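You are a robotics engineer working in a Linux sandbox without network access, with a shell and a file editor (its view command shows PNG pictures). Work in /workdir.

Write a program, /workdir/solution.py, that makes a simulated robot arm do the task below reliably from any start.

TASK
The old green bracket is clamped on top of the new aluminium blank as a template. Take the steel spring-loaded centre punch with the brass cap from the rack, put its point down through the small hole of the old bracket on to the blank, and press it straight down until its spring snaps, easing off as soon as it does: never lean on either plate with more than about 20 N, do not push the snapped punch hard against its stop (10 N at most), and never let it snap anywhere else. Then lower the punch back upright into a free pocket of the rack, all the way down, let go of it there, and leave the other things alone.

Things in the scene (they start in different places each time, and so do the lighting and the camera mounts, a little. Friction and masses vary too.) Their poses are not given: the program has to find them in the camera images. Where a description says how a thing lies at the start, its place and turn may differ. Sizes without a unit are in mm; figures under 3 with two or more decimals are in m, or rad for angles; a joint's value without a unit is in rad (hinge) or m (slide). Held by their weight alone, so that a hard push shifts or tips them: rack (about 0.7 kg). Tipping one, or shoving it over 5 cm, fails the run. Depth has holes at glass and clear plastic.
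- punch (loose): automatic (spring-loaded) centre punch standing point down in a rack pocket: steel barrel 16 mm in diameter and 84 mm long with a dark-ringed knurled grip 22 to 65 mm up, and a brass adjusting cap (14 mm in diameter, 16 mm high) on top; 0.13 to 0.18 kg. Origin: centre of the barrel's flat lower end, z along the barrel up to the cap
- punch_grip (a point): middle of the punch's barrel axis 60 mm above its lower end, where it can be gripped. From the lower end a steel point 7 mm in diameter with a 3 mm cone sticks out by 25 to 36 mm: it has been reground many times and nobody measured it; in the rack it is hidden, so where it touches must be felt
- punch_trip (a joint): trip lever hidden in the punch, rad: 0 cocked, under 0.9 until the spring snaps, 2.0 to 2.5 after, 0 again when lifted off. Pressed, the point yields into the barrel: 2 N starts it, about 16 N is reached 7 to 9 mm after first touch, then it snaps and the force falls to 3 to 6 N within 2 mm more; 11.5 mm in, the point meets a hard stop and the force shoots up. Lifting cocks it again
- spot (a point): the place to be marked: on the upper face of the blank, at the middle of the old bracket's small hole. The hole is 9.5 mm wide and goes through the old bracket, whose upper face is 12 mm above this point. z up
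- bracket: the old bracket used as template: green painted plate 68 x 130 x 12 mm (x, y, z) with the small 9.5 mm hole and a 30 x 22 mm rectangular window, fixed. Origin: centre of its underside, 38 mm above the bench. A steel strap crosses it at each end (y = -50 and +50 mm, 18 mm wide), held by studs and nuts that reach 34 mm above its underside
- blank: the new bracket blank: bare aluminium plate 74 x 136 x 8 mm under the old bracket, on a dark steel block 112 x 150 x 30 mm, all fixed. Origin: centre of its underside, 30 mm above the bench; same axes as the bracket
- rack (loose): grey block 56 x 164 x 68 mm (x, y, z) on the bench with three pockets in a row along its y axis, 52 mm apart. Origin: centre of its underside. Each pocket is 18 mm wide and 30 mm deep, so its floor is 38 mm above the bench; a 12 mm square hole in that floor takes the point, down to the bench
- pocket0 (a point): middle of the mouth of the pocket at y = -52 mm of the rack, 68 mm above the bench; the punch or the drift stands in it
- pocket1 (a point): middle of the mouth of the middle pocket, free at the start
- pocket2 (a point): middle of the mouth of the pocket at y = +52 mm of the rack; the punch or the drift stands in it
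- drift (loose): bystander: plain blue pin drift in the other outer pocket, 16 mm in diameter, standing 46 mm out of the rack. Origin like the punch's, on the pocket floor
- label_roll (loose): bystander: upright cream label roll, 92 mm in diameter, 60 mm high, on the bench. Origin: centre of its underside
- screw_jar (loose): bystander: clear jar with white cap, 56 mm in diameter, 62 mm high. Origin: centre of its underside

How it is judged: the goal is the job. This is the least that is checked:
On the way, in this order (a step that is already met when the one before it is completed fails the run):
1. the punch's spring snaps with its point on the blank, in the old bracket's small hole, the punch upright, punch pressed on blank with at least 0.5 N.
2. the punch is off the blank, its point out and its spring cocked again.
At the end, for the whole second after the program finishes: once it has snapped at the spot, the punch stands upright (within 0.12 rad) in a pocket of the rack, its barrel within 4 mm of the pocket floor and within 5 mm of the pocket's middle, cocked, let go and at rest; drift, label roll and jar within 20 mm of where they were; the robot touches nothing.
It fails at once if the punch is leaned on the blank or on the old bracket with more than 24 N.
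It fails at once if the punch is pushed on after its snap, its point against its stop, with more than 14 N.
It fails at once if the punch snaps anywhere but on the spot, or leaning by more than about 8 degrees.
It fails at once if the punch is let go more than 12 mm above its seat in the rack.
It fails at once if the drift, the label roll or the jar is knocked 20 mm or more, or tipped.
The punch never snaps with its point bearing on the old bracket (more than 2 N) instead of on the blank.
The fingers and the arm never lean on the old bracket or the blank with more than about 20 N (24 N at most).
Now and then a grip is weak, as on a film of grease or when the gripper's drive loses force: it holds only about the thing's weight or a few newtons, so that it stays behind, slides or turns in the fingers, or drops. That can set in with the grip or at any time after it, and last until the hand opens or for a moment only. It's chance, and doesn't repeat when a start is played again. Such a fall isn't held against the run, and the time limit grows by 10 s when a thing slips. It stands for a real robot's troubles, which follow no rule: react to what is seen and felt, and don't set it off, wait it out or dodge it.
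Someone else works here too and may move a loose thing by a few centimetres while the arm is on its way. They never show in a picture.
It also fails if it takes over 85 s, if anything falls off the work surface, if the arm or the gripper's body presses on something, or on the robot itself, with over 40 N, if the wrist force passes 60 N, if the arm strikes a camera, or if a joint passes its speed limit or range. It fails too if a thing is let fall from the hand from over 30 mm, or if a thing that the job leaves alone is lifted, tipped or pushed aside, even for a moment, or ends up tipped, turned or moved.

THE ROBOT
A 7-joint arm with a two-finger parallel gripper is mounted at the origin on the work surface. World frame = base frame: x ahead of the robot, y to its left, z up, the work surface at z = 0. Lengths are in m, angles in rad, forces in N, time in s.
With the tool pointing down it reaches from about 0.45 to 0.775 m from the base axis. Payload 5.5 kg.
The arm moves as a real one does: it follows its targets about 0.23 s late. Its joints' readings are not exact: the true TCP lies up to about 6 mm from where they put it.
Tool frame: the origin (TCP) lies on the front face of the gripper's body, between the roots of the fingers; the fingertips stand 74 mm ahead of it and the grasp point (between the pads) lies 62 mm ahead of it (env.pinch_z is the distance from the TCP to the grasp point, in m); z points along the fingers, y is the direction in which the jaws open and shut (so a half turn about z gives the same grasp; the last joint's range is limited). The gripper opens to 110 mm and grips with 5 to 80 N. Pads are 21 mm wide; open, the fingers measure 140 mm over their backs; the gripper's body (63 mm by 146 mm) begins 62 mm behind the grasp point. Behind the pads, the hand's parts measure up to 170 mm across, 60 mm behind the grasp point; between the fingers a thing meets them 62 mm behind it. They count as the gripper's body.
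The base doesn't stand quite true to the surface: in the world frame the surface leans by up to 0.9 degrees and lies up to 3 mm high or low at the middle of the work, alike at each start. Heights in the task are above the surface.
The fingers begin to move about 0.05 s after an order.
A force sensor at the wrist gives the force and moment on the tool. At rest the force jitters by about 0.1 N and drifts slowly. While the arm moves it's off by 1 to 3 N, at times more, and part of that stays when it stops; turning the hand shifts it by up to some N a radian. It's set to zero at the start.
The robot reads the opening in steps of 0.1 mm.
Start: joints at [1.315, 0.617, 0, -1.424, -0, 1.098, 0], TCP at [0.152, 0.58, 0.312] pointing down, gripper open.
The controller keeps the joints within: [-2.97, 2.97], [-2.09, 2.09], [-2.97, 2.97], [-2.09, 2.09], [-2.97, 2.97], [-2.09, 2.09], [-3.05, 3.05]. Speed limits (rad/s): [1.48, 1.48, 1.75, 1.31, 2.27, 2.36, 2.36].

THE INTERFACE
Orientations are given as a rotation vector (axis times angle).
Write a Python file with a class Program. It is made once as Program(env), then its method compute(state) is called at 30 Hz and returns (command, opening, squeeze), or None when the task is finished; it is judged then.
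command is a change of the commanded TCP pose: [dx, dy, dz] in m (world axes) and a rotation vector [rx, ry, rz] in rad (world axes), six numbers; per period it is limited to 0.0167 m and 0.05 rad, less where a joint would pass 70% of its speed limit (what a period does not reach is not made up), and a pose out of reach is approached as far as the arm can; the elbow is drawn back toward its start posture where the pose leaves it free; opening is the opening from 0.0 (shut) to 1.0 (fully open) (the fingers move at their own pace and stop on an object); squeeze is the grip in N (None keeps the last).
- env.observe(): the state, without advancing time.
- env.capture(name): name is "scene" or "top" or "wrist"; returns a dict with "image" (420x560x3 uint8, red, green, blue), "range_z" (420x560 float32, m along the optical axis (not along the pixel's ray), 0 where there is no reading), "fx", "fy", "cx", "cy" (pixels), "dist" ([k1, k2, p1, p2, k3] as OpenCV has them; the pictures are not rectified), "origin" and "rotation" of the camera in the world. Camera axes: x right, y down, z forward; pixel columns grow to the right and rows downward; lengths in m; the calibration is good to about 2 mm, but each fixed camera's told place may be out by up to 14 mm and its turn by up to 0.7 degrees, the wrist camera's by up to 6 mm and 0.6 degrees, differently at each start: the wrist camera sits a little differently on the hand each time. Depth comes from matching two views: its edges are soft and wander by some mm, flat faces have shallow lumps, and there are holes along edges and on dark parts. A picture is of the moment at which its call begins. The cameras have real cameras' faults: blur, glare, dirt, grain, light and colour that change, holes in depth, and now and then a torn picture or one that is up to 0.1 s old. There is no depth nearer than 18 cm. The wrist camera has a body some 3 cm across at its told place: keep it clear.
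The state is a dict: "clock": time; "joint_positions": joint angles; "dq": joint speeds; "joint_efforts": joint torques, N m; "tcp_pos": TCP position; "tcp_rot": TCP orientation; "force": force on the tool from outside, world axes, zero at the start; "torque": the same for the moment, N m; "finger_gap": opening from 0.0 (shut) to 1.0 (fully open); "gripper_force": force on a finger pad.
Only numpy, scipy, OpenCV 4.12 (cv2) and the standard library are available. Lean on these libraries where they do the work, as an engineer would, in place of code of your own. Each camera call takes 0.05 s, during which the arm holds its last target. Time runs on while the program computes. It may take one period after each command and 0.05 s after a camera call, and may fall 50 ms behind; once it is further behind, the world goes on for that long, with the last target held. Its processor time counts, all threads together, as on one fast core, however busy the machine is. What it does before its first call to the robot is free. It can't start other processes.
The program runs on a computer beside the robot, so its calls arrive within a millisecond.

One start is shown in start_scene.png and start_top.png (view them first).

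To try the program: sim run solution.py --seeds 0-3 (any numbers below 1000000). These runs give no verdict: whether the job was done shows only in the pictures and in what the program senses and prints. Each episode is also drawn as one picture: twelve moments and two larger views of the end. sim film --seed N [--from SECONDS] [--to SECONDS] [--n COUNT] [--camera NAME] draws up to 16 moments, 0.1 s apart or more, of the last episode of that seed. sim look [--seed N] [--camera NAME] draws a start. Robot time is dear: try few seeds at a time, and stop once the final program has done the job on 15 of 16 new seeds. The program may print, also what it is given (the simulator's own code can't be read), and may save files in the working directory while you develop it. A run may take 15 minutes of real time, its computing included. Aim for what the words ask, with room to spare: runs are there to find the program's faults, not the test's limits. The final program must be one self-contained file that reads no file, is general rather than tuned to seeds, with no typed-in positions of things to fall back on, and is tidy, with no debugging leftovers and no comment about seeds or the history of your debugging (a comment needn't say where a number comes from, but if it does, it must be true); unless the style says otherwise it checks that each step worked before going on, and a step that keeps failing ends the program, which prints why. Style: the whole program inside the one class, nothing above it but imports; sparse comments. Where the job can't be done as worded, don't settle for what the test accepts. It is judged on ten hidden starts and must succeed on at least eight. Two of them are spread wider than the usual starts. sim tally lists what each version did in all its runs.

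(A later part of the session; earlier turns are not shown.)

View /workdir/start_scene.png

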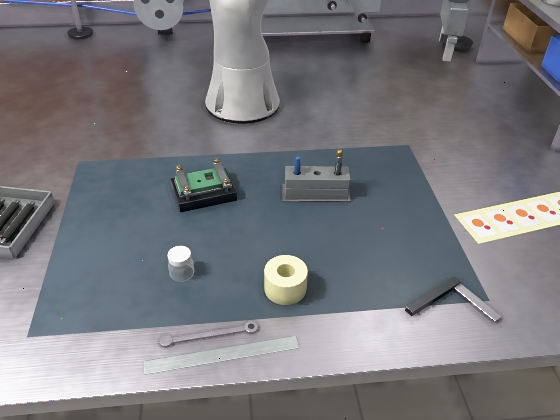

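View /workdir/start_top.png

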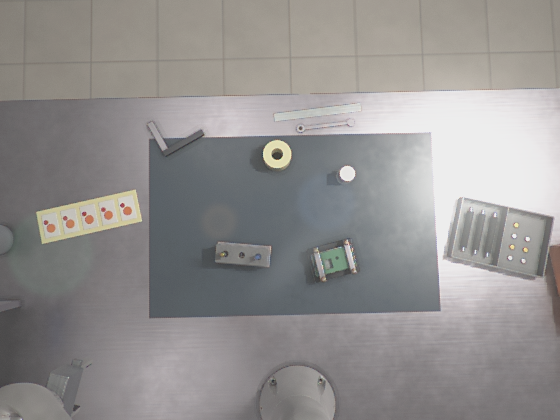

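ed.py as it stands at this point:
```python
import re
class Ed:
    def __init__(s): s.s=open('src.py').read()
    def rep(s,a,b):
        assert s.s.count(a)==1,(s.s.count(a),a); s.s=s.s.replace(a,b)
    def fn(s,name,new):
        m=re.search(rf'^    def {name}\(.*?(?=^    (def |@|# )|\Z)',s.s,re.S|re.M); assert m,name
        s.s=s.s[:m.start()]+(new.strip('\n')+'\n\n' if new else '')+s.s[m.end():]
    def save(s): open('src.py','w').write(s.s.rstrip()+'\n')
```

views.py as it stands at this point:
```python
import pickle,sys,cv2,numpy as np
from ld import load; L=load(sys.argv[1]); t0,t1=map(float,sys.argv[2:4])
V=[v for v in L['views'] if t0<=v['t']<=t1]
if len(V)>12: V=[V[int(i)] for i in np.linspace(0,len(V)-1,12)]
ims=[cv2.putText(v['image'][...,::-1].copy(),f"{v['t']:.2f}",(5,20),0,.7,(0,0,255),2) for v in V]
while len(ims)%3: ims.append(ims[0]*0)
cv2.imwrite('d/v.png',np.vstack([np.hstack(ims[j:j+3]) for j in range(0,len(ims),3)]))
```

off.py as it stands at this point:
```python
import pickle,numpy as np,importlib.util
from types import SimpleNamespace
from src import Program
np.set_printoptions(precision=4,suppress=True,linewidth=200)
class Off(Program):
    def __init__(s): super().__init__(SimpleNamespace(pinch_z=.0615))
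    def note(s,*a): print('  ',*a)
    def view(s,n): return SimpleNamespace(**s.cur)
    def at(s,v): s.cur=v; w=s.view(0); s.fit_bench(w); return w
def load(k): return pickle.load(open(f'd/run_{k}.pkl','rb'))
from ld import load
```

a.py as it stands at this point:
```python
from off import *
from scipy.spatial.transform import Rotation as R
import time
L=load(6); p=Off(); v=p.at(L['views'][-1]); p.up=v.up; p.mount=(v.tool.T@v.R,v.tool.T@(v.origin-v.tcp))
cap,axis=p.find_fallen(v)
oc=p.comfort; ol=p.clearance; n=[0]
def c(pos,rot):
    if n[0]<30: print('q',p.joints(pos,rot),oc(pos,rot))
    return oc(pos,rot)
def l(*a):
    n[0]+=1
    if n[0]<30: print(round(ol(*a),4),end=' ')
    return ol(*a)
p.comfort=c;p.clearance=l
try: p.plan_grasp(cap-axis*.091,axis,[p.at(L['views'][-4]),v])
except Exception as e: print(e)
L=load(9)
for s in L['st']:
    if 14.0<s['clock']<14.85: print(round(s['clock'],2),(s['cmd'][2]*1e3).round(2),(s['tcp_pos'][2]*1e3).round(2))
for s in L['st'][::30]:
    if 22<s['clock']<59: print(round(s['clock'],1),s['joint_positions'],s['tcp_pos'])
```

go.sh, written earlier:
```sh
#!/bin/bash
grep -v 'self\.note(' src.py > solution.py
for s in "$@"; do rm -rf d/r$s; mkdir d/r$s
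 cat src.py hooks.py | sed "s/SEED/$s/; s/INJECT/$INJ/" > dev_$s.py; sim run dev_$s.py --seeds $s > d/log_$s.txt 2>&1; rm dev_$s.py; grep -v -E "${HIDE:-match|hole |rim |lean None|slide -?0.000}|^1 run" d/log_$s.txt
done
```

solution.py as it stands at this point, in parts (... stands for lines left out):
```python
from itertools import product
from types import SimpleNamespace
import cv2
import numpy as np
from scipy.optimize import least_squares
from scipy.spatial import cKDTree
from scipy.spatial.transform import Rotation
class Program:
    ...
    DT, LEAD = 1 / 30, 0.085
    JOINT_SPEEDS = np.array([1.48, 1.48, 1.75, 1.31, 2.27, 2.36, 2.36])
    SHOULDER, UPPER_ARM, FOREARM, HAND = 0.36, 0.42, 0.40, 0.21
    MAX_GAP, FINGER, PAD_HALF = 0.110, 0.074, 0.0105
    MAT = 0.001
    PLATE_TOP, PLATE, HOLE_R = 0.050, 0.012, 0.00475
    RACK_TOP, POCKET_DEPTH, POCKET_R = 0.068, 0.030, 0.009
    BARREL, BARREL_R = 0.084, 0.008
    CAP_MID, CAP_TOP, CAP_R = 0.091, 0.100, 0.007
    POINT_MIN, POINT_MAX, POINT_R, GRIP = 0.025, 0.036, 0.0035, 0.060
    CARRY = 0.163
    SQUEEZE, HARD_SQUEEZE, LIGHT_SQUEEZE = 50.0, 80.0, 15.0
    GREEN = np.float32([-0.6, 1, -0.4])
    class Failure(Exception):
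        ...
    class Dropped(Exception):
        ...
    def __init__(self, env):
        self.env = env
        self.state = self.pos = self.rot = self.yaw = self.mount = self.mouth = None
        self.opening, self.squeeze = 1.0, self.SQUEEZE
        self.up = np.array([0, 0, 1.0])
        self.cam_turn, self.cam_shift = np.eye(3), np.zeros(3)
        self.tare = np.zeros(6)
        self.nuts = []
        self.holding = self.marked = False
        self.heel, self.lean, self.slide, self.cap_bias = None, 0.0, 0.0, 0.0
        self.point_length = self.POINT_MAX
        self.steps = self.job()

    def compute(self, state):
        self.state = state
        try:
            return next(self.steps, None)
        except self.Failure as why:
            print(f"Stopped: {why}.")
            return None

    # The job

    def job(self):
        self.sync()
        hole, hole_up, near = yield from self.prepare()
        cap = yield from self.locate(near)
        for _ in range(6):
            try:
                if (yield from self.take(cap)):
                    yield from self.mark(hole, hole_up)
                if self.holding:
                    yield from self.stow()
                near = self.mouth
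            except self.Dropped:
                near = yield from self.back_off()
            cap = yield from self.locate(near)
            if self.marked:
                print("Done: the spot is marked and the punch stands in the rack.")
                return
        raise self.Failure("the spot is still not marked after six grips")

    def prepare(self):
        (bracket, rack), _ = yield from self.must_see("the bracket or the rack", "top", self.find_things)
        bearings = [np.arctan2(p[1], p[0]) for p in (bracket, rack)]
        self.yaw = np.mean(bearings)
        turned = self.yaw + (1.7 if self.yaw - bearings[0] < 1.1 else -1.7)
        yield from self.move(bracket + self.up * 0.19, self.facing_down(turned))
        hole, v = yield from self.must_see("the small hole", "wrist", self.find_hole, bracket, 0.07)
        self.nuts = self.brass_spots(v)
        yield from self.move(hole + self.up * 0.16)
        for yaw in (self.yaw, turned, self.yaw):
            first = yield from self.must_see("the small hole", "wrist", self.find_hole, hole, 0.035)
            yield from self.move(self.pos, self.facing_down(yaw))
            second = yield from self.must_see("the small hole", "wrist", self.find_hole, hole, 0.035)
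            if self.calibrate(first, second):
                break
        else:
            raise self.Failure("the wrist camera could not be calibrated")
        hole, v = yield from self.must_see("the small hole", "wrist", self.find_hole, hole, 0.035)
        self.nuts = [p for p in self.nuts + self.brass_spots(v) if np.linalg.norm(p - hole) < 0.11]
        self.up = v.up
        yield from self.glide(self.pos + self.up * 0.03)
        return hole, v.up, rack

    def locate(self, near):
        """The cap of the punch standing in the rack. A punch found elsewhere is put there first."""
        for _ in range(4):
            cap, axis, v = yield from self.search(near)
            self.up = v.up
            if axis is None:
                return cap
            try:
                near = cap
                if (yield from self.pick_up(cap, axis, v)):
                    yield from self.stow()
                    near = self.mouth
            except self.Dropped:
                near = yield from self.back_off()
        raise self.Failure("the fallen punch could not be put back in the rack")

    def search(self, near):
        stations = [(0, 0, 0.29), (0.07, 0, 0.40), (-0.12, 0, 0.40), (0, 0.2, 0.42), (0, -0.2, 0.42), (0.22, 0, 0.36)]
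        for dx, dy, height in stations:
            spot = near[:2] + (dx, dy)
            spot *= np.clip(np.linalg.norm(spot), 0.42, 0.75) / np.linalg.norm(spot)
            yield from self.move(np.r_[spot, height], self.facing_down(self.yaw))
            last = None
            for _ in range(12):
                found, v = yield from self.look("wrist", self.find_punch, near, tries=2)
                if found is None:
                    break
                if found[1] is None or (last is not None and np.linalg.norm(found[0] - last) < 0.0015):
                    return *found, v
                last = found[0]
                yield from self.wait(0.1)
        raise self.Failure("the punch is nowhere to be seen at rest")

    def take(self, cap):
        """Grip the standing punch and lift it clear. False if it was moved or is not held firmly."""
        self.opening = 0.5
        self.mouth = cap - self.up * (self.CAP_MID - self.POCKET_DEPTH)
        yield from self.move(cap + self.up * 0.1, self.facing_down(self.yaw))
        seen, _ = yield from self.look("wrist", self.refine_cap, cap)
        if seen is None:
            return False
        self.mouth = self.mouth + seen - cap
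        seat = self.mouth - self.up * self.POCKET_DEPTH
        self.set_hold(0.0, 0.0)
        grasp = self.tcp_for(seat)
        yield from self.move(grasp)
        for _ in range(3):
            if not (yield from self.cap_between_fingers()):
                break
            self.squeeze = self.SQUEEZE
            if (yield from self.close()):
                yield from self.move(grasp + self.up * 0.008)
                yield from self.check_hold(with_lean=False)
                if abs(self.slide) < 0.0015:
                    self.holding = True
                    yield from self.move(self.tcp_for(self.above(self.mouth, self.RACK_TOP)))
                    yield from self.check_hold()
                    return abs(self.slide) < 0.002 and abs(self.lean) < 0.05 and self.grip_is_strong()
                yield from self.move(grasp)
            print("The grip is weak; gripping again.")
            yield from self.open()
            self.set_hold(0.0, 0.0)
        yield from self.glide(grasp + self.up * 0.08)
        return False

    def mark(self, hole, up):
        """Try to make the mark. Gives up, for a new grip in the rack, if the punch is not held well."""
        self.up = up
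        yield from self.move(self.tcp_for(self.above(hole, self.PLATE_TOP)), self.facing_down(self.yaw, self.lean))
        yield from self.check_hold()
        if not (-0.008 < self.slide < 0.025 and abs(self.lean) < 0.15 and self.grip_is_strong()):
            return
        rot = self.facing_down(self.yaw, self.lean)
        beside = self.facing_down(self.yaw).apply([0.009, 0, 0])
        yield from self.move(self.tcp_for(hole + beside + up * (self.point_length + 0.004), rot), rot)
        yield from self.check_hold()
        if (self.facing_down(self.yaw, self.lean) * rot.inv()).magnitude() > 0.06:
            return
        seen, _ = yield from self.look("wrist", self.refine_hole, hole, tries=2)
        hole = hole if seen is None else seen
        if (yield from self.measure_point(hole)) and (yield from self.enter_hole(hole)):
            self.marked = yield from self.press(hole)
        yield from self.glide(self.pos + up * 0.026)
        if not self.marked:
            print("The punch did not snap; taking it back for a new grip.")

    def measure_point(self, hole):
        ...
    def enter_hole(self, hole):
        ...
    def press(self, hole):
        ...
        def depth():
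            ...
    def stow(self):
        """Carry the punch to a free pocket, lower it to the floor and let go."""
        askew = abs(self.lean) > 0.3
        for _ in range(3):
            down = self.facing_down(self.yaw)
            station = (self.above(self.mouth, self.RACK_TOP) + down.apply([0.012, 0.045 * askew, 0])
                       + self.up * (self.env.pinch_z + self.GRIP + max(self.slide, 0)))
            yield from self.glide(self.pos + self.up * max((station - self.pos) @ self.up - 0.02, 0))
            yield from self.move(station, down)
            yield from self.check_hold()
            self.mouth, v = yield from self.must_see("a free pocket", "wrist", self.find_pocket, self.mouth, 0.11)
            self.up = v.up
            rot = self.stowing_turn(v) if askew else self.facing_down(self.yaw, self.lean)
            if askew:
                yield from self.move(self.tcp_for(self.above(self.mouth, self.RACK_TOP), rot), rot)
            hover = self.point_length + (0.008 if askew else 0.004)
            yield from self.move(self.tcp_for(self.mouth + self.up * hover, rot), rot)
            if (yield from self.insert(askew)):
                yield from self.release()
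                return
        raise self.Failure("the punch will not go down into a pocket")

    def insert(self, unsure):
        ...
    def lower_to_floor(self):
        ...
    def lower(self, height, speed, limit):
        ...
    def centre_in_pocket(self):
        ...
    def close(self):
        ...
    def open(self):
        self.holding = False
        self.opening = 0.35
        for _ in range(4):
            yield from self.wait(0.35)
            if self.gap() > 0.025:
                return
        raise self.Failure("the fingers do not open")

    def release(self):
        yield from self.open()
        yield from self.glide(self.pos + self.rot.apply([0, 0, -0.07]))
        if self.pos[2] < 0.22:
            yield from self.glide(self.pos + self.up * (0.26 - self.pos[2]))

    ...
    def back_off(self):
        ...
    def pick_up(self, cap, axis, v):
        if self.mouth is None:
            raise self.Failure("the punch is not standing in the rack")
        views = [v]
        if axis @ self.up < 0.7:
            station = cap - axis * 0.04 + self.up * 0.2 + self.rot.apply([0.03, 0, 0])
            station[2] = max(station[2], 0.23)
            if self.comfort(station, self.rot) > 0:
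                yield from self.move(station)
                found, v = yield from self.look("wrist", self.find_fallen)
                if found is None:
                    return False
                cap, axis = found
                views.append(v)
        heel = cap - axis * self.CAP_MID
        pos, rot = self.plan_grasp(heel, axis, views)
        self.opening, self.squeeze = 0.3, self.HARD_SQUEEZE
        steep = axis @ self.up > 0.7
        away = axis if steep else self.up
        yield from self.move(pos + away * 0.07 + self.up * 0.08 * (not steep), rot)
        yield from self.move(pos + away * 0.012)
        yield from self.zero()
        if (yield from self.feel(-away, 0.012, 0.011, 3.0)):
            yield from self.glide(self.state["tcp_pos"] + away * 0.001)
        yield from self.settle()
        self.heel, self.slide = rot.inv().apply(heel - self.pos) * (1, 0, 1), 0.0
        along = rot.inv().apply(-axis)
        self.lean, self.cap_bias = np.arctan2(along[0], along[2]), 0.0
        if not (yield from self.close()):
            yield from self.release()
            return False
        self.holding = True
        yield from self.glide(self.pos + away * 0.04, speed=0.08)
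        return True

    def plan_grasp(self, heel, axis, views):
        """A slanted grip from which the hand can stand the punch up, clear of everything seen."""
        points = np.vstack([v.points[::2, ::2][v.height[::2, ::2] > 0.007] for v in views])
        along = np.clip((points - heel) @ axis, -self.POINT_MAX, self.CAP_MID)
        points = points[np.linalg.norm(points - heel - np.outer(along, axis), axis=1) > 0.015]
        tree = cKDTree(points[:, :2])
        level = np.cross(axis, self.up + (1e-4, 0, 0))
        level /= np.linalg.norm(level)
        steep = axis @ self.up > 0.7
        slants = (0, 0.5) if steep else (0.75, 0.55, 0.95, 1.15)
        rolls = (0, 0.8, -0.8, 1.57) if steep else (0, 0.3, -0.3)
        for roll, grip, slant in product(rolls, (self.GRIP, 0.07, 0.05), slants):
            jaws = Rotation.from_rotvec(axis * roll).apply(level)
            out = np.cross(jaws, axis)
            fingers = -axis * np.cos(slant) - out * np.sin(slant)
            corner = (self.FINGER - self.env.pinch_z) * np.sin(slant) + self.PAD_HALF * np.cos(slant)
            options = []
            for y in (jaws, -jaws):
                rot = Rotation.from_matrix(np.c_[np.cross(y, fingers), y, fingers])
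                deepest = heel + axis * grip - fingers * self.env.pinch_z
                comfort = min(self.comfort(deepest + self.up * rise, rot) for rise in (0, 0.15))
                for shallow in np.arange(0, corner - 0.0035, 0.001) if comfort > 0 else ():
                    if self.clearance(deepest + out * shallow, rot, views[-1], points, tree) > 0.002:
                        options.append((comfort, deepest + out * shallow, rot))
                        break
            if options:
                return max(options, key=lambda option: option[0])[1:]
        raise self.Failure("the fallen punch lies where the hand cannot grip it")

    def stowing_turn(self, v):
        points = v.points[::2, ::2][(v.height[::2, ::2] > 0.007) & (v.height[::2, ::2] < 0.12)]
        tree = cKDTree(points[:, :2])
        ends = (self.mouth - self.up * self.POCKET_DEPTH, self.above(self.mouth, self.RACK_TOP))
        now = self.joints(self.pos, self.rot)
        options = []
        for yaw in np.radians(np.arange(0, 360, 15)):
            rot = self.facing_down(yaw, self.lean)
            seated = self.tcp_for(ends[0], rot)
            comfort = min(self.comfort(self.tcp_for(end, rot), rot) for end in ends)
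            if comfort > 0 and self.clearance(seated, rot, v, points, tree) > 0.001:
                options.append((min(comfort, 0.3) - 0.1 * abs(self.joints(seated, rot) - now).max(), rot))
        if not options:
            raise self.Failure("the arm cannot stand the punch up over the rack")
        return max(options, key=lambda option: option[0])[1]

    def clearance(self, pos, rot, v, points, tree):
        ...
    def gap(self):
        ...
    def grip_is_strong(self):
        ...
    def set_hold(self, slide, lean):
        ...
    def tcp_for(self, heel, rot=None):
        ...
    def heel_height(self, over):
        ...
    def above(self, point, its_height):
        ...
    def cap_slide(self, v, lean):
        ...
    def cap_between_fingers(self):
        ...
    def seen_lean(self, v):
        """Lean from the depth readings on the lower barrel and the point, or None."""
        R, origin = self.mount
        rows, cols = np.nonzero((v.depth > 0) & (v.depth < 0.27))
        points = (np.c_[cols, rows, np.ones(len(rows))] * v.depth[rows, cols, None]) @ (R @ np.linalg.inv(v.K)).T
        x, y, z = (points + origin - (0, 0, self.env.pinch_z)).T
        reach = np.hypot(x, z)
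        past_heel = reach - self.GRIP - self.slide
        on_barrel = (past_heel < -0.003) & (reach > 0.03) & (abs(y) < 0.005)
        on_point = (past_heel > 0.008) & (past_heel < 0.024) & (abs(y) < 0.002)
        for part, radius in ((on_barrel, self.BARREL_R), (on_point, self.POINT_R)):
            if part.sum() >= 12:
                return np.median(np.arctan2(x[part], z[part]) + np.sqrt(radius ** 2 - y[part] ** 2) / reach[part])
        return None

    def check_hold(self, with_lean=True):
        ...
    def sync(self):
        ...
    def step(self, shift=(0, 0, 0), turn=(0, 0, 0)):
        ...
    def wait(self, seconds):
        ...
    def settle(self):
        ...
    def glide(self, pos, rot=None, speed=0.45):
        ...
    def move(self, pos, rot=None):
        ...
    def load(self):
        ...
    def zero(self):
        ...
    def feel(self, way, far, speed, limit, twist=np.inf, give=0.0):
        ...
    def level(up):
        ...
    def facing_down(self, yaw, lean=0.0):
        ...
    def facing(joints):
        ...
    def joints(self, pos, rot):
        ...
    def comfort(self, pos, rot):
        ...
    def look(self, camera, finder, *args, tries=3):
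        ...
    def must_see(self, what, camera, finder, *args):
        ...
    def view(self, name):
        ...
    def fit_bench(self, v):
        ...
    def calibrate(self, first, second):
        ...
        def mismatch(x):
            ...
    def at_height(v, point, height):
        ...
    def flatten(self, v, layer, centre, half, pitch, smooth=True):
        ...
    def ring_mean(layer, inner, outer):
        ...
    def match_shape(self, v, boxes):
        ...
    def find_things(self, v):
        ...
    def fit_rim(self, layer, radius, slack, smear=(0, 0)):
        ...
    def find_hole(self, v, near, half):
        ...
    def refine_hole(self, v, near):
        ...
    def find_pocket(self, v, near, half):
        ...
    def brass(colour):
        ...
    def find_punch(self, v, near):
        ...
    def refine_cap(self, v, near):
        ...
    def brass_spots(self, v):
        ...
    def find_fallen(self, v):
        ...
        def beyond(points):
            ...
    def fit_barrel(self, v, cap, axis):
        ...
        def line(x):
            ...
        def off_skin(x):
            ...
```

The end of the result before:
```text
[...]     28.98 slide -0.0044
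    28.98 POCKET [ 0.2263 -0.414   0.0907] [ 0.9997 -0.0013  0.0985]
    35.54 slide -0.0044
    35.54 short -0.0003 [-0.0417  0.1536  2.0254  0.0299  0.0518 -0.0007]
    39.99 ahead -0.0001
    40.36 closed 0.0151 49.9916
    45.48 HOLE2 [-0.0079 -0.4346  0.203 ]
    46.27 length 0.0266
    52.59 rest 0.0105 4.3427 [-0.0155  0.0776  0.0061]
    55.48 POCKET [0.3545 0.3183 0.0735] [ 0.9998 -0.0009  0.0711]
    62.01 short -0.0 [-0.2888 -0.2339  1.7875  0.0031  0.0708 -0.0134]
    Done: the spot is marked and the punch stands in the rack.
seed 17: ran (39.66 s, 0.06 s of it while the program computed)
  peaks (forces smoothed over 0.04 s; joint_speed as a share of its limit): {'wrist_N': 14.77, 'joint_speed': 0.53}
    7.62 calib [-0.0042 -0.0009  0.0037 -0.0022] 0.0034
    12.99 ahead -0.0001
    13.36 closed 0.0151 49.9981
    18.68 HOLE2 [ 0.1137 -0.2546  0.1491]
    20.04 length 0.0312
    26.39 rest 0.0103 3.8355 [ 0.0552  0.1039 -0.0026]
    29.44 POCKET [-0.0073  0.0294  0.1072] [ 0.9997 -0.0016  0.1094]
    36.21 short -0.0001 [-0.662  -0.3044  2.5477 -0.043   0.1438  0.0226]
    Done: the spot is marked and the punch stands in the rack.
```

```bash
cd /workdir; python3 - <<'E'
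from ed import Ed
e=Ed()
e.fn('job','''
    def job(self):
        self.sync()
        near = yield from self.prepare()
        astride = False
        for _ in range(7):
            if not astride:
                cap = yield from self.locate(near)
                if self.marked:
                    print("Done: the spot is marked and the punch stands in the rack.")
                    return
                astride = yield from self.approach(cap)
            try:
                if astride and (yield from self.take()):
                    yield from self.mark()
                astride = False
                if self.holding:
                    yield from self.stow()
                    astride = not self.marked and self.lean == 0
                    if not astride:
                        yield from self.withdraw()
                near = self.mouth
            except self.Dropped:
                near, astride = (yield from self.back_off()), False
        raise self.Failure("the punch could not be gripped and snapped on the spot in seven tries")
''')
e.rep("""        self.up = v.up
        self.note("HOLE",""","""        self.hole, self.hole_up, self.up = hole, v.up, v.up
        self.note("HOLE",""")
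e.rep("return hole, v.up, rack","return rack")
e.rep("self.state = self.pos = self.rot = self.yaw = self.mount = self.mouth = None","self.state = self.pos = self.rot = self.yaw = self.mount = None\n        self.hole = self.hole_up = self.mouth = None")
e.rep("self.holding = self.marked = False","self.holding = self.marked = self.point_felt = False")
e.rep("""                    yield from self.stow()
                    near = self.mouth
""","""                    yield from self.stow()
                    yield from self.withdraw()
                    near = self.mouth
""")
e.rep("""        stations = [(0, 0, 0.29), (0.07, 0, 0.40), (-0.12, 0, 0.40), (0, 0.2, 0.42), (0, -0.2, 0.42), (0.22, 0, 0.36)]
""","""        stations = [(-0.025, 0, 0.28), (0.05, 0, 0.33), (-0.14, 0, 0.36),
                    (-0.05, 0.22, 0.40), (-0.05, -0.22, 0.40), (0.2, 0, 0.36)]
""")
e.fn('take','''
    def approach(self, cap):
        """Take a close look at the standing punch. False if it is no longer there."""
        self.opening = 0.5
        yield from self.move(cap + self.up * 0.1, self.facing_down(self.yaw))
        seen, _ = yield from self.look("wrist", self.refine_cap, cap)
        self.mouth = (cap if seen is None else seen) - self.up * (self.CAP_MID - self.POCKET_DEPTH)
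        return seen is not None

    def take(self):
        """Grip the standing punch and lift it clear. False if it is not held firmly."""
        self.set_hold(0.0, 0.0)
        grasp = self.tcp_for(self.mouth - self.up * self.POCKET_DEPTH)
        yield from self.move(grasp)
        for _ in range(3):
            if not (yield from self.cap_between_fingers()):
                break
            self.squeeze = self.SQUEEZE
            if (yield from self.close()):
                yield from self.move(grasp + self.up * 0.008)
                yield from self.check_hold(with_lean=False)
                if abs(self.slide) < 0.0015:
                    self.holding = True
                    yield from self.move(self.tcp_for(self.above(self.mouth, self.RACK_TOP)))
                    yield from self.check_hold()
                    return abs(self.slide) < 0.002 and abs(self.lean) < 0.05 and self.grip_is_strong()
                yield from self.move(grasp + self.up * max(self.slide, 0))
            print("The grip is weak; gripping again.")
            yield from self.open()
            self.set_hold(0.0, 0.0)
            yield from self.move(grasp)
        yield from self.withdraw()
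        return False
''')
e.rep("def mark(self, hole, up):","def mark(self):")
e.rep("""        self.up = up
        yield from self.move(self.tcp_for(self.above(hole""","""        hole = self.hole
        up = self.up = self.hole_up
        yield from self.move(self.tcp_for(self.above(hole""")
e.rep("""        if (yield from self.measure_point(hole)) and (yield from self.enter_hole(hole)):
""","""        if self.slide or not self.point_felt:
            self.point_felt = yield from self.measure_point(hole)
        if self.point_felt and (yield from self.enter_hole(hole)):
""")
e.fn('release','''
    def withdraw(self):
        yield from self.glide(self.pos + self.rot.apply([0, 0, -0.075]))
        if abs(self.lean) > 0.3:
            yield from self.glide(self.pos + self.up * max(0.26 - self.pos[2], 0))
''')
e.rep("""            if (yield from self.insert(askew)):
                yield from self.release()""","""            if (yield from self.insert(askew)):
                heel = self.pos + self.rot.apply(self.heel)
                self.mouth = heel + self.up * ((self.mouth - heel) @ self.up)
                yield from self.open()""")
e.rep("""            yield from self.release()
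            return False""","""            yield from self.open()
            yield from self.withdraw()
            return False""")
a=e.s.index('        if self.mouth is None:\n'); b=e.s.index('        heel = cap - axis * self.CAP_MID')
e.s=e.s[:a]+'''        views = [v]
        station = cap - axis * 0.04 + self.up * 0.2 + self.rot.apply([0.03, 0, 0])
        station[2] = max(station[2], 0.23)
        if self.comfort(station, self.rot) > 0:
            yield from self.move(station)
            found, v = yield from self.look("wrist", self.find_punch, cap, tries=2)
            if found is not None:
                cap, axis = found
                views.append(v)
        if axis is None:
            return False
        if self.mouth is None:
            raise self.Failure("the punch is not standing in the rack")
        # A punch left standing in the small hole leans about the middle of that hole.
        from_hole = cap - self.hole + self.up * self.PLATE / 3
        if axis @ self.up > 0.8 and np.linalg.norm(np.cross(from_hole, self.up)) < 0.05:
            axis = from_hole / np.linalg.norm(from_hole)
'''+e.s[b:]
e.rep("options.append((comfort, deepest + out * shallow, rot))","options.append((self.ease(deepest, rot), deepest + out * shallow, rot))")
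e.rep("        now = self.joints(self.pos, self.rot)\n","")
e.rep("options.append((min(comfort, 0.3) - 0.1 * abs(self.joints(seated, rot) - now).max(), rot))","options.append((self.ease(seated, rot), rot))")
e.rep("""    # Vision
""",'''    def ease(self, pos, rot):
        travel = abs(self.joints(pos, rot) - self.joints(self.pos, self.rot)).max()
        return min(self.comfort(pos, rot), 0.3) - 0.1 * travel

    # Vision
''')
e.save()
E
export HIDE='match|lean None|slide -?0.000|drop |top |slide -?0.0$|rim |hole |lean -?0.0[01]|cap |HOLE |printed'
INJ="('rest',0,1.8,0.4,None)" ./go.sh 20;  INJ="('closed',3.2,0.07,0.17,None)" ./go.sh 21; INJ="('rest',2.0,0.3,0.25,None)" ./go.sh 22
```

```text
seed 20: ran (60.39 s, 0.07 s of it while the program computed)
  peaks (forces smoothed over 0.04 s; joint_speed as a share of its limit): {'wrist_N': 14.75, 'joint_speed': 0.55}
    7.41 calib [ 0.0037 -0.0079  0.0013  0.    ] 0.001
    12.68 ahead -0.0002
    13.04 closed 0.0151 49.9953
    18.79 HOLE2 [ 0.0595 -0.4254  0.1598]
    20.86 length 0.0249
    27.14 rest 0.0104 4.6858 [ 0.1049  0.0753 -0.0102]
    The punch has left the fingers; looking for it.
    38.71 fallen? [ 0.4866 -0.186   0.144 ] 0.9439 [ 0.3358 -0.2818  0.8988]
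    38.71 barrel [ 0.4862 -0.1846  0.1445] [ 0.3549 -0.2109  0.9108] 0.1451 0.9118 0.0005 707
    38.99 fallen? [ 0.4866 -0.1861  0.1434] 0.9038 [ 0.4005 -0.1783  0.8988]
    38.99 barrel [ 0.4861 -0.1837  0.1441] [ 0.3574 -0.1914  0.9141] 0.1447 0.9149 0.0009 719
    40.81 fallen? [ 0.4882 -0.1869  0.145 ] 0.7224 [ 0.3153 -0.3045  0.8988]
    40.81 barrel [ 0.4873 -0.1847  0.146 ] [ 0.3518 -0.199   0.9147] 0.1467 0.9159 0.0005 820
    40.99 plan 0 0.06 0 [np.float64(0.250626953829166)] 0.0
    46.09 hold [-0.     -0.      0.1215] 0.0
    46.46 closed 0.0148 79.9877
    50.51 POCKET [ 0.2967 -0.5654  0.0969] [ 0.9995 -0.0016  0.1088]
    57.01 short 0.0018 [-0.3052 -0.0957  4.4932 -0.0805  0.161   0.0163]
    Done: the spot is marked and the punch stands in the rack.
seed 20 drawn, picture: /workdir/pics/film_29_20.png
seed 21: ran (53.83 s)
  peaks (forces smoothed over 0.04 s; joint_speed as a share of its limit): {'wrist_N': 14.59, 'joint_speed': 0.5}
    7.03 calib [-0.0057 -0.0002  0.0021 -0.0012] 0.001
    12.67 ahead -0.0
    13.03 closed 0.0151 49.9946
    13.68 slide 0.0078
    13.77 slide 0.0078
    The punch has moved in the fingers: 7.8 mm out, leaning 0.0 deg.
    The grip is weak; gripping again.
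    15.18 ahead 0.0001
    15.55 closed 0.0151 49.9986
    17.52 slide 0.0121
    17.60 slide 0.0122
    The punch has moved in the fingers: 12.2 mm out, leaning 0.0 deg.
    18.58 slide 0.0122
    18.58 POCKET [0.6147 0.0104 0.0372] [ 0.9999 -0.0005  0.0384]
    25.58 slide 0.0119
    25.58 short -0.0002 [-0.5017 -0.0323 -0.1305  0.0076 -0.0046 -0.0075]
    26.60 ahead -0.0001
    26.97 closed 0.0151 49.9989
    32.48 HOLE2 [ 0.0752 -0.268   0.1427]
    34.38 length 0.0264
    40.67 rest 0.0102 4.9446 [ 0.0257  0.0669 -0.0078]
    43.98 POCKET [0.1187 0.0794 0.0279] [-0.0001 -0.0004  0.0263]
    50.45 short -0.0 [-0.4693  0.7102  2.2425 -0.1214  0.0952  0.0384]
    Done: the spot is marked and the punch stands in the rack.
seed 21 drawn, picture: /workdir/pics/film_30_21.png
seed 22: ran (36.13 s, 0.28 s of it while the program computed)
  peaks (forces smoothed over 0.04 s; joint_speed as a share of its limit): {'wrist_N': 14.53, 'joint_speed': 0.5}
    7.42 calib [-0.001   0.0034 -0.003  -0.0001] -0.0032
    12.98 ahead -0.0002
    13.35 closed 0.0151 49.9977
    18.73 HOLE2 [ 0.0714 -0.3433  0.1825]
    20.70 length 0.0257
    27.05 rest 0.0104 4.3392 [0.0369 0.0543 0.003 ]
    The punch has left the fingers; looking for it.
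    32.85 fallen? [0.6755 0.1914 0.012 ] 0.7156 [0.5   0.866 0.   ]
    32.85 barrel [0.6755 0.1914 0.0123] [0.4956 0.8684 0.0167] 0.0083 0.0025 0.0008 1771
    33.13 fallen? [0.6756 0.1913 0.0117] 0.7738 [0.5   0.866 0.   ]
    33.13 barrel [0.6758 0.1911 0.0123] [0.5028 0.8642 0.0192] 0.0083 0.005 0.0008 1674
    34.52 fallen? [0.6754 0.1919 0.0128] 0.5952 [0.5   0.866 0.   ]
    34.52 barrel [0.6752 0.192  0.013 ] [0.4934 0.8696 0.0189] 0.0085 0.0048 0.0007 2337
    Stopped: the fallen punch lies where the hand cannot grip it.
seed 22 drawn, picture: /workdir/pics/film_31_22.png
```

```bash
cd /workdir; python3 views.py 22 33 40; cp d/v.png d/v2.png; python3 views.py 20 28 39
```

View /workdir/d/v2.png

View /workdir/d/v.png

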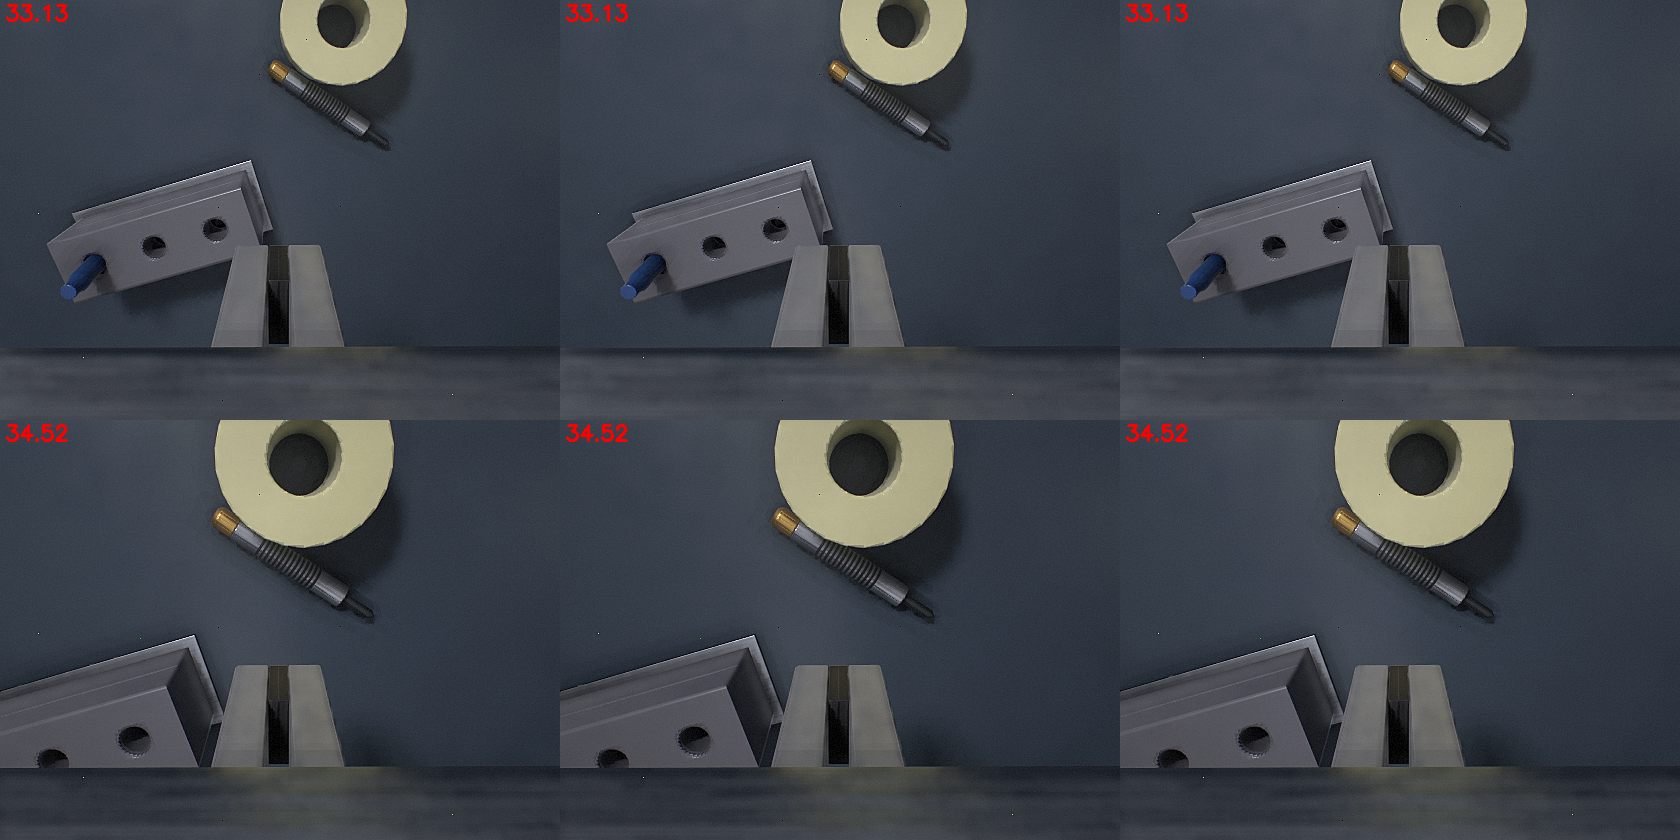

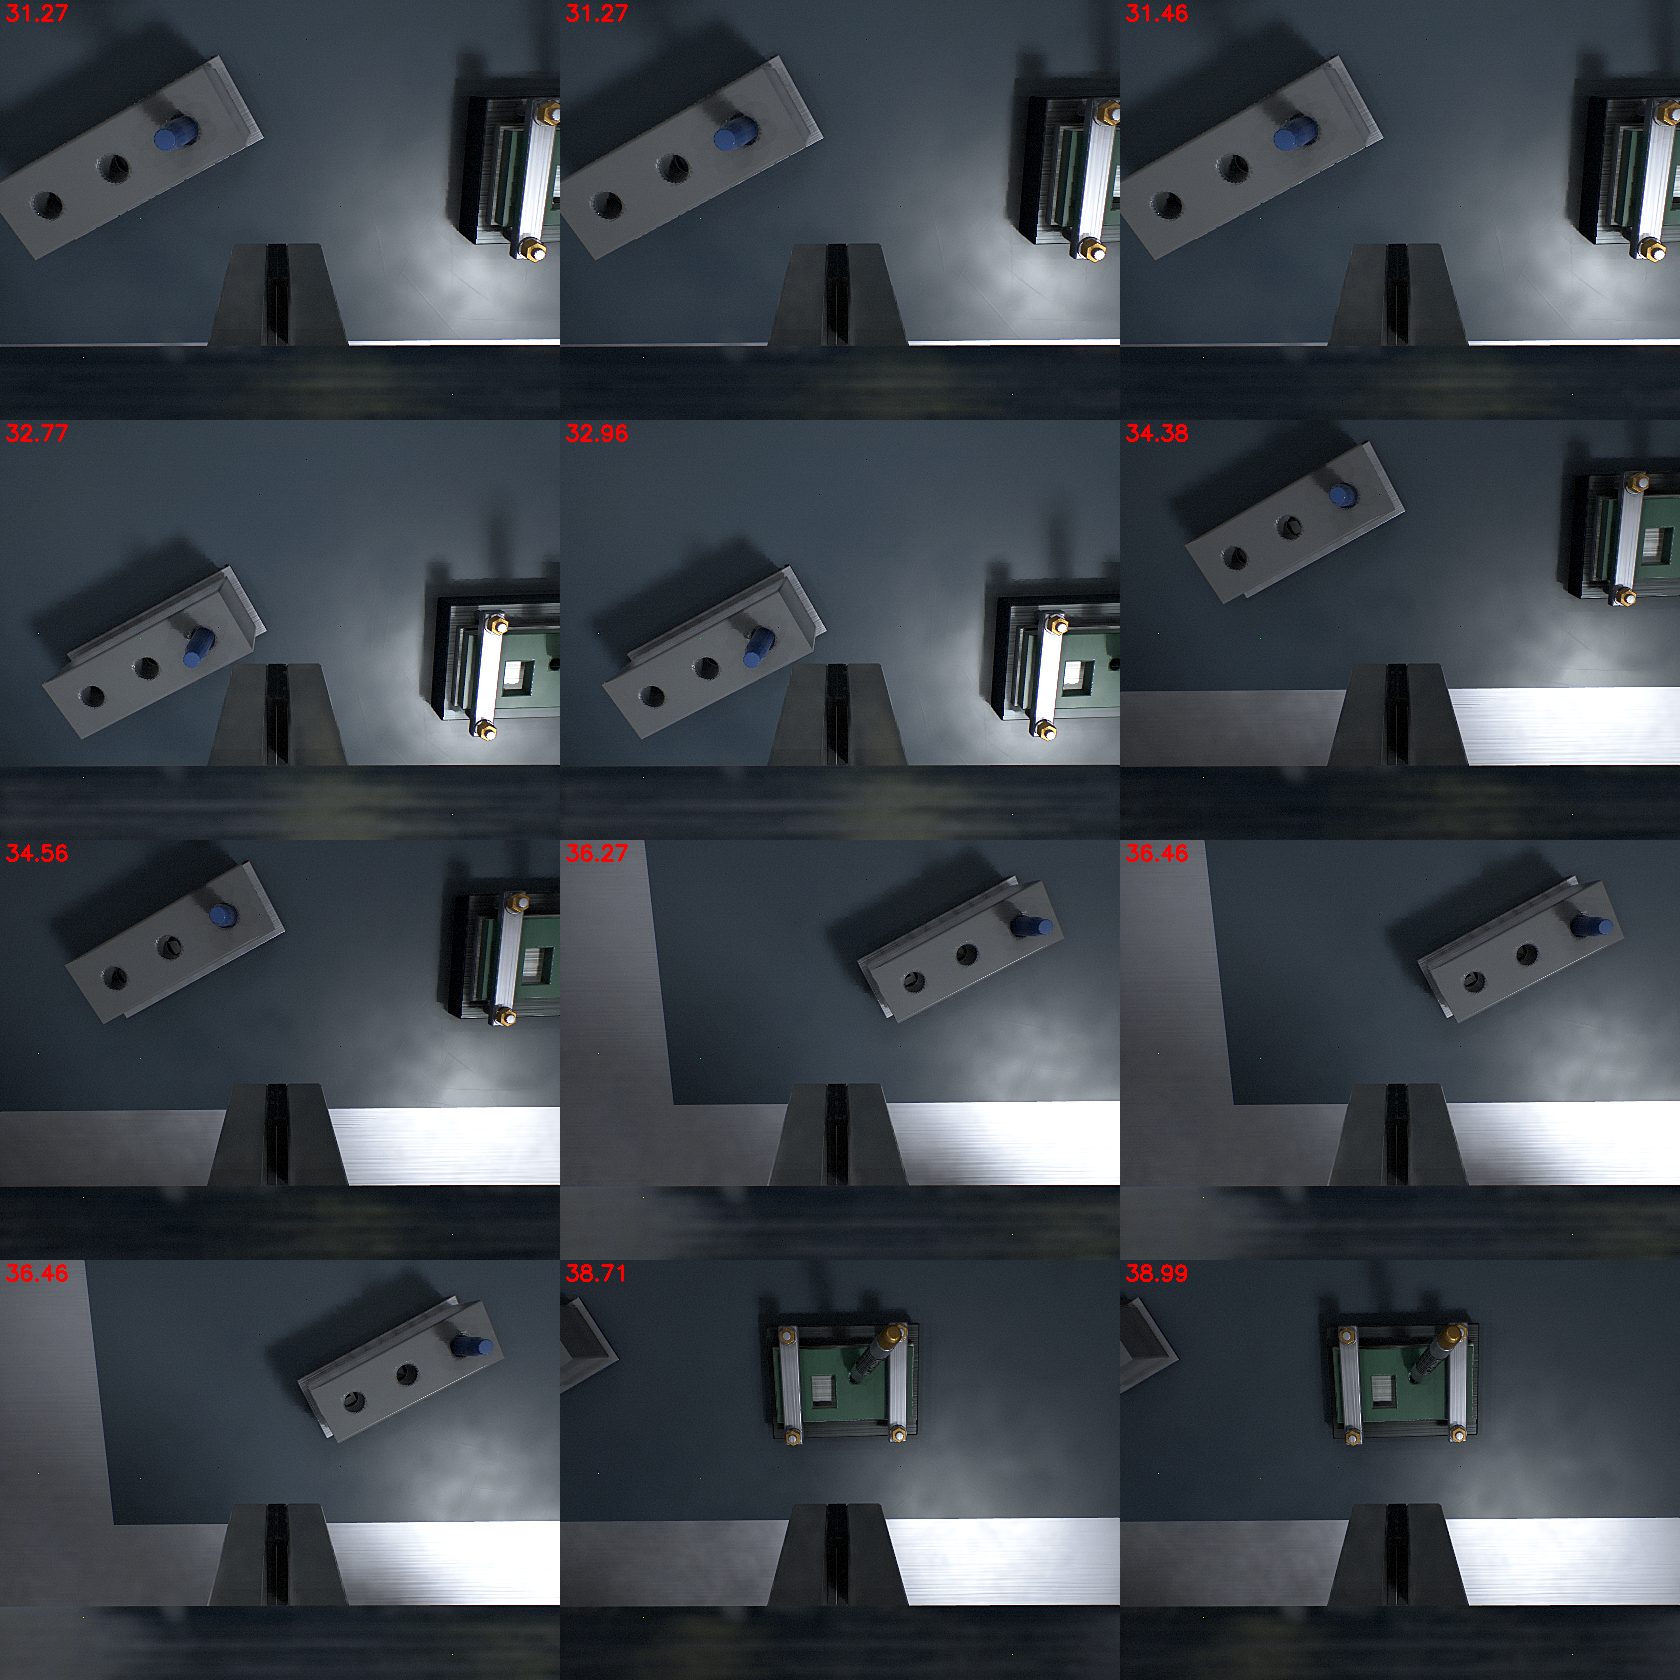

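```bash
cd /workdir; python3 - <<'E'
from ed import Ed
e=Ed()
e.rep("(bracket, rack), _ = yield","(bracket, rack), self.overview = yield")
e.rep("self.hole = self.hole_up = self.mouth = None","self.overview = self.hole = self.hole_up = self.mouth = None")
e.fn('locate','''
    def locate(self, near):
        """The cap of the punch standing in the rack. A punch found elsewhere is put there first."""
        for _ in range(6):
            cap, axis, v = yield from self.search(near)
            self.up = v.up
            if axis is None:
                return cap
            try:
                near = yield from self.recover(cap, axis, v)
            except self.Dropped:
                near = yield from self.back_off()
        raise self.Failure("the fallen punch could not be put back in the rack")
''')
e.fn('pick_up','''
    def recover(self, cap, axis, v):
        """Bring the fallen punch to the rack or, if it is hemmed in, into the open. Returns its new place."""
        views = [v]
        station = cap - axis * 0.04 + self.up * 0.2 + self.rot.apply([0.03, 0, 0])
        station[2] = max(station[2], 0.25)
        if np.linalg.norm(station - self.pos) > 0.045 and self.comfort(station, self.rot) > 0:
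            yield from self.move(station)
            found, closer = yield from self.look("wrist", self.find_punch, cap, tries=2)
            if found is not None:
                cap, axis = found
                views.append(closer)
        if axis is None or self.mouth is None:
            return cap
        steep = axis @ self.up > 0.7
        # A punch left standing in the small hole leans about the middle of that hole.
        from_hole = cap - self.hole + self.up * self.PLATE / 3
        if steep and np.linalg.norm(np.cross(from_hole, axis)) < 0.02:
            axis = from_hole / np.linalg.norm(from_hole)
        heel = cap - axis * self.CAP_MID
        grips = (self.GRIP, 0.07, 0.05)
        standing = (product((0, 0.8, -0.8, 1.57), grips, (0, 0.5)) if steep
                    else product((0, 0.3, -0.3), grips, (0.75, 0.55, 0.95)))
        shifting = product((0,), (0.045, 0.03, 0.06, 0.018, 0.075, 0.008, 0.085, -0.002, 0.095), (1.57, 1.9, 1.25))
        grasp = self.plan_grasp(heel, axis, views, standing)
        hemmed_in = grasp is None
        grasp = grasp or self.plan_grasp(heel, axis, views, shifting)
        if grasp is None:
            raise self.Failure("the fallen punch lies where the hand cannot grip it")
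        if not (yield from self.pick_up(heel, axis, *grasp, axis if steep else self.up)):
            return cap
        if hemmed_in:
            return (yield from self.lay_down(views[-1]))
        yield from self.stow()
        yield from self.withdraw()
        return self.mouth

    def pick_up(self, heel, axis, pos, rot, away):
        self.opening, self.squeeze = 0.26, self.HARD_SQUEEZE
        over = pos + away * 0.07
        yield from self.glide(over + self.up * max(0.2 - over[2], 0), rot)
        yield from self.settle()
        self.sync()
        yield from self.move(pos + away * 0.008, rot)
        yield from self.zero()
        if (yield from self.feel(-away, 0.008, 0.009, 3.0)):
            self.note("bump", (self.state["tcp_pos"] - pos) @ away)
            yield from self.glide(self.state["tcp_pos"] + away * 0.001)
        yield from self.settle()
        self.heel, self.slide = rot.inv().apply(heel - self.pos) * (1, 0, 1), 0.0
        along = rot.inv().apply(-axis)
        self.lean, self.cap_bias = np.arctan2(along[0], along[2]), 0.0
        self.note("hold", self.heel, self.lean)
        if not (yield from self.close()):
            yield from self.open()
            yield from self.withdraw()
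            return False
        self.holding = True
        yield from self.glide(self.pos + away * 0.04, speed=0.08)
        return True

    def lay_down(self, v):
        things = cKDTree(self.overview.points[self.overview.height > 0.015][:, :2])
        radius, bearing = np.mgrid[0.5:0.66:0.02, -0.6:0.61:0.04].reshape(2, -1)
        spots = np.c_[radius * np.cos(bearing), radius * np.sin(bearing)]
        merit = np.minimum(things.query(spots)[0], 0.15) - 0.12 * np.linalg.norm(spots - self.pos[:2], axis=1)
        spot = self.at_height(v, np.r_[spots[merit.argmax()], 0], self.BARREL_R)
        middle = self.heel - np.array([np.sin(self.lean), 0, np.cos(self.lean)]) * self.GRIP
        turns = [self.facing_down(yaw, self.lean - np.sign(self.lean) * np.pi / 2)
                 for yaw in np.arctan2(spot[1], spot[0]) + np.array([-2.0, -1.57, -1.1, 1.1, 1.57, 2.0])]
        rot = max(turns, key=lambda turn: self.ease(spot - turn.apply(middle), turn))
        pos = spot - rot.apply(middle)
        yield from self.glide(self.pos + self.up * max(0.22 - self.pos[2], 0))
        yield from self.move(pos + self.up * 0.15, rot)
        yield from self.move(pos + self.up * 0.006)
        yield from self.zero()
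        yield from self.feel(-self.up, 0.012, 0.009, 2.0)
        yield from self.glide(np.array(self.state["tcp_pos"]))
        yield from self.open()
        yield from self.withdraw()
        return spot
''')
e.rep('''def plan_grasp(self, heel, axis, views):
        """A slanted grip from which the hand can stand the punch up, clear of everything seen."""''','''def plan_grasp(self, heel, axis, views, choices):
        """Pose for the first (roll, place on the barrel, slant) in reach and clear of everything seen."""''')
e.rep("""        steep = axis @ self.up > 0.7
        slants = (0, 0.5) if steep else (0.75, 0.55, 0.95, 1.15)
        rolls = (0, 0.8, -0.8, 1.57) if steep else (0, 0.3, -0.3)
        for roll, grip, slant in product(rolls, (self.GRIP, 0.07, 0.05), slants):""","        for roll, grip, slant in choices:")
e.rep("self.PAD_HALF * np.cos(slant)","self.PAD_HALF * abs(np.cos(slant))")
e.rep("""                    if self.clearance(deepest + out * shallow, rot, views[-1], points, tree) > 0.002:
                        options.append((self.ease(deepest, rot), deepest + out * shallow, rot))
                        break""","""                    room = self.clearance(deepest + out * shallow, rot, views[-1], points, tree)
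                    if room > 0.002:
                        options.append((self.ease(deepest, rot), deepest + out * shallow, rot))
                    if not -0.02 < room <= 0.002:
                        break""")
e.rep("""[1:]
        raise self.Failure("the fallen punch lies where the hand cannot grip it")""","""[1:]
        return None""")
e.rep("self.opening = 0.35","self.opening = 0.3")
e.save()
E
cat > a.py <<'E'
from off import *
from itertools import product
import time
for k in (6,8,22):
  L=load(k); p=Off(); v=p.at(L['views'][-1]); p.up=v.up; p.mount=(v.tool.T@v.R,v.tool.T@(v.origin-v.tcp)); p.state=L['st'][-1]; p.sync()
  w=[x for x in L['views'] if 3<x['t']<9][0]; p.nuts=p.brass_spots(p.at(w))
  cap,axis=p.find_fallen(v); t=time.time()
  print(p.plan_grasp(cap-axis*.091,axis,[v],product((0,), (0.045, 0.03, 0.06, 0.018, 0.075, 0.008, 0.085, -0.002, 0.095), (1.57, 1.9, 1.25))) is not None,time.time()-t)
E
python3 a.py
export HIDE='match|lean None|slide -?0.000|drop |top |slide -?0.0$|rim |hole |lean -?0.0[01]|cap |HOLE |printed'
INJ="('rest',2.0,0.3,0.25,None)" ./go.sh 22
```

```text
   fallen? [ 0.6698 -0.1914  0.0085] 0.9485595465219273 [-0.0349 -0.9994  0.    ]
   barrel [ 0.6717 -0.1914  0.0075] [-0.0454 -0.9988 -0.0189] 0.0076347573583499025 -0.005559034248303296 0.0006609851179926769 2990
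   plan 0 0.045 1.57 [np.float64(0.15187580965572578), np.float64(0.13396492498529486)] 0.007
True 0.01339101791381836
   fallen? [ 0.4717 -0.1165  0.059 ] 0.533599126100268 [-0.9135 -0.4067  0.    ]
   barrel [ 0.4717 -0.1166  0.059 ] [-0.9402 -0.3407  0.0006] 0.058120356686561105 0.0071595141849368 0.0019020997093544465 3489
False 0.23772811889648438
   fallen? [0.6754 0.1919 0.0126] 0.5701917856078617 [0.5   0.866 0.   ]
   barrel [0.6753 0.192  0.013 ] [0.4947 0.8689 0.0184] 0.008454541381535268 0.0040448742687093486 0.0006949325110617397 2272
   plan 0 -0.002 1.57 [np.float64(0.09334817642945545), np.float64(0.1924925582115652)] 0.007
True 0.07402634620666504
seed 22: ran (84.1 s, 0.05 s of it while the program computed)
  peaks (forces smoothed over 0.04 s; joint_speed as a share of its limit): {'wrist_N': 27.36, 'joint_speed': 0.59}
    7.32 calib [-0.001   0.0033 -0.003  -0.0002] -0.0032
    12.88 ahead -0.0002
    13.25 closed 0.0151 49.9968
    18.63 HOLE2 [ 0.0908 -0.3155  0.1698]
    20.60 length 0.0257
    26.88 rest 0.0104 4.5364 [0.0251 0.0744 0.0024]
    The punch has left the fingers; looking for it.
    32.68 fallen? [0.6724 0.1896 0.0116] 0.8241 [0.5   0.866 0.   ]
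    32.68 barrel [0.6726 0.1895 0.0123] [0.4951 0.8687 0.0182] 0.0083 0.0041 0.0008 1741
    32.97 fallen? [0.6725 0.1896 0.0116] 0.8275 [0.5   0.866 0.   ]
    32.97 barrel [0.6725 0.1896 0.0122] [0.4907 0.8712 0.016 ] 0.0083 0.0017 0.0009 1757
    34.28 fallen? [0.6724 0.1902 0.0126] 0.707 [0.5   0.866 0.   ]
    34.28 barrel [0.6722 0.1903 0.0127] [0.4892 0.8721 0.0155] 0.0083 0.0011 0.0007 2276
    34.47 plan 0 0.008 1.57 [np.float64(0.0924467460632658), np.float64(0.19339398857775486)] 0.007
    39.77 hold [ 0.008  -0.      0.0685] 1.57
    40.13 closed 0.0146 80.0
    51.00 fallen? [0.5353 0.0738 0.01  ] 0.8898 [-0.1045  0.9945  0.    ]
    51.00 barrel [0.5343 0.0737 0.0102] [-0.0934  0.9955  0.0189] 0.0083 0.0046 0.0007 2124
    51.28 fallen? [0.5353 0.0738 0.0098] 0.9592 [-0.1045  0.9945  0.    ]
    51.28 barrel [0.5342 0.0737 0.0102] [-0.0961  0.9952  0.0169] 0.0083 0.0029 0.0007 2101
    51.47 plan 0 0.06 0.75 [np.float64(0.0012459679184156913)] 0.0
    58.17 hold [-0.0336 -0.      0.1122] -0.75
    58.53 closed 0.0144 79.9073
    63.07 POCKET [ 1.2055  0.4837 -0.1529] [ 1.0005  1.0023 -0.1459]
    71.62 walls [ 5.229  -7.0525]
    74.98 walls [ 5.9309 -5.442 ]
    78.62 short 0.0016 [-0.0984 -0.4244  6.8843  0.3316  0.8569  0.0978]
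    Done: the spot is marked and the punch stands in the rack.
seed 22 drawn, picture: /workdir/pics/film_32_22.png
```

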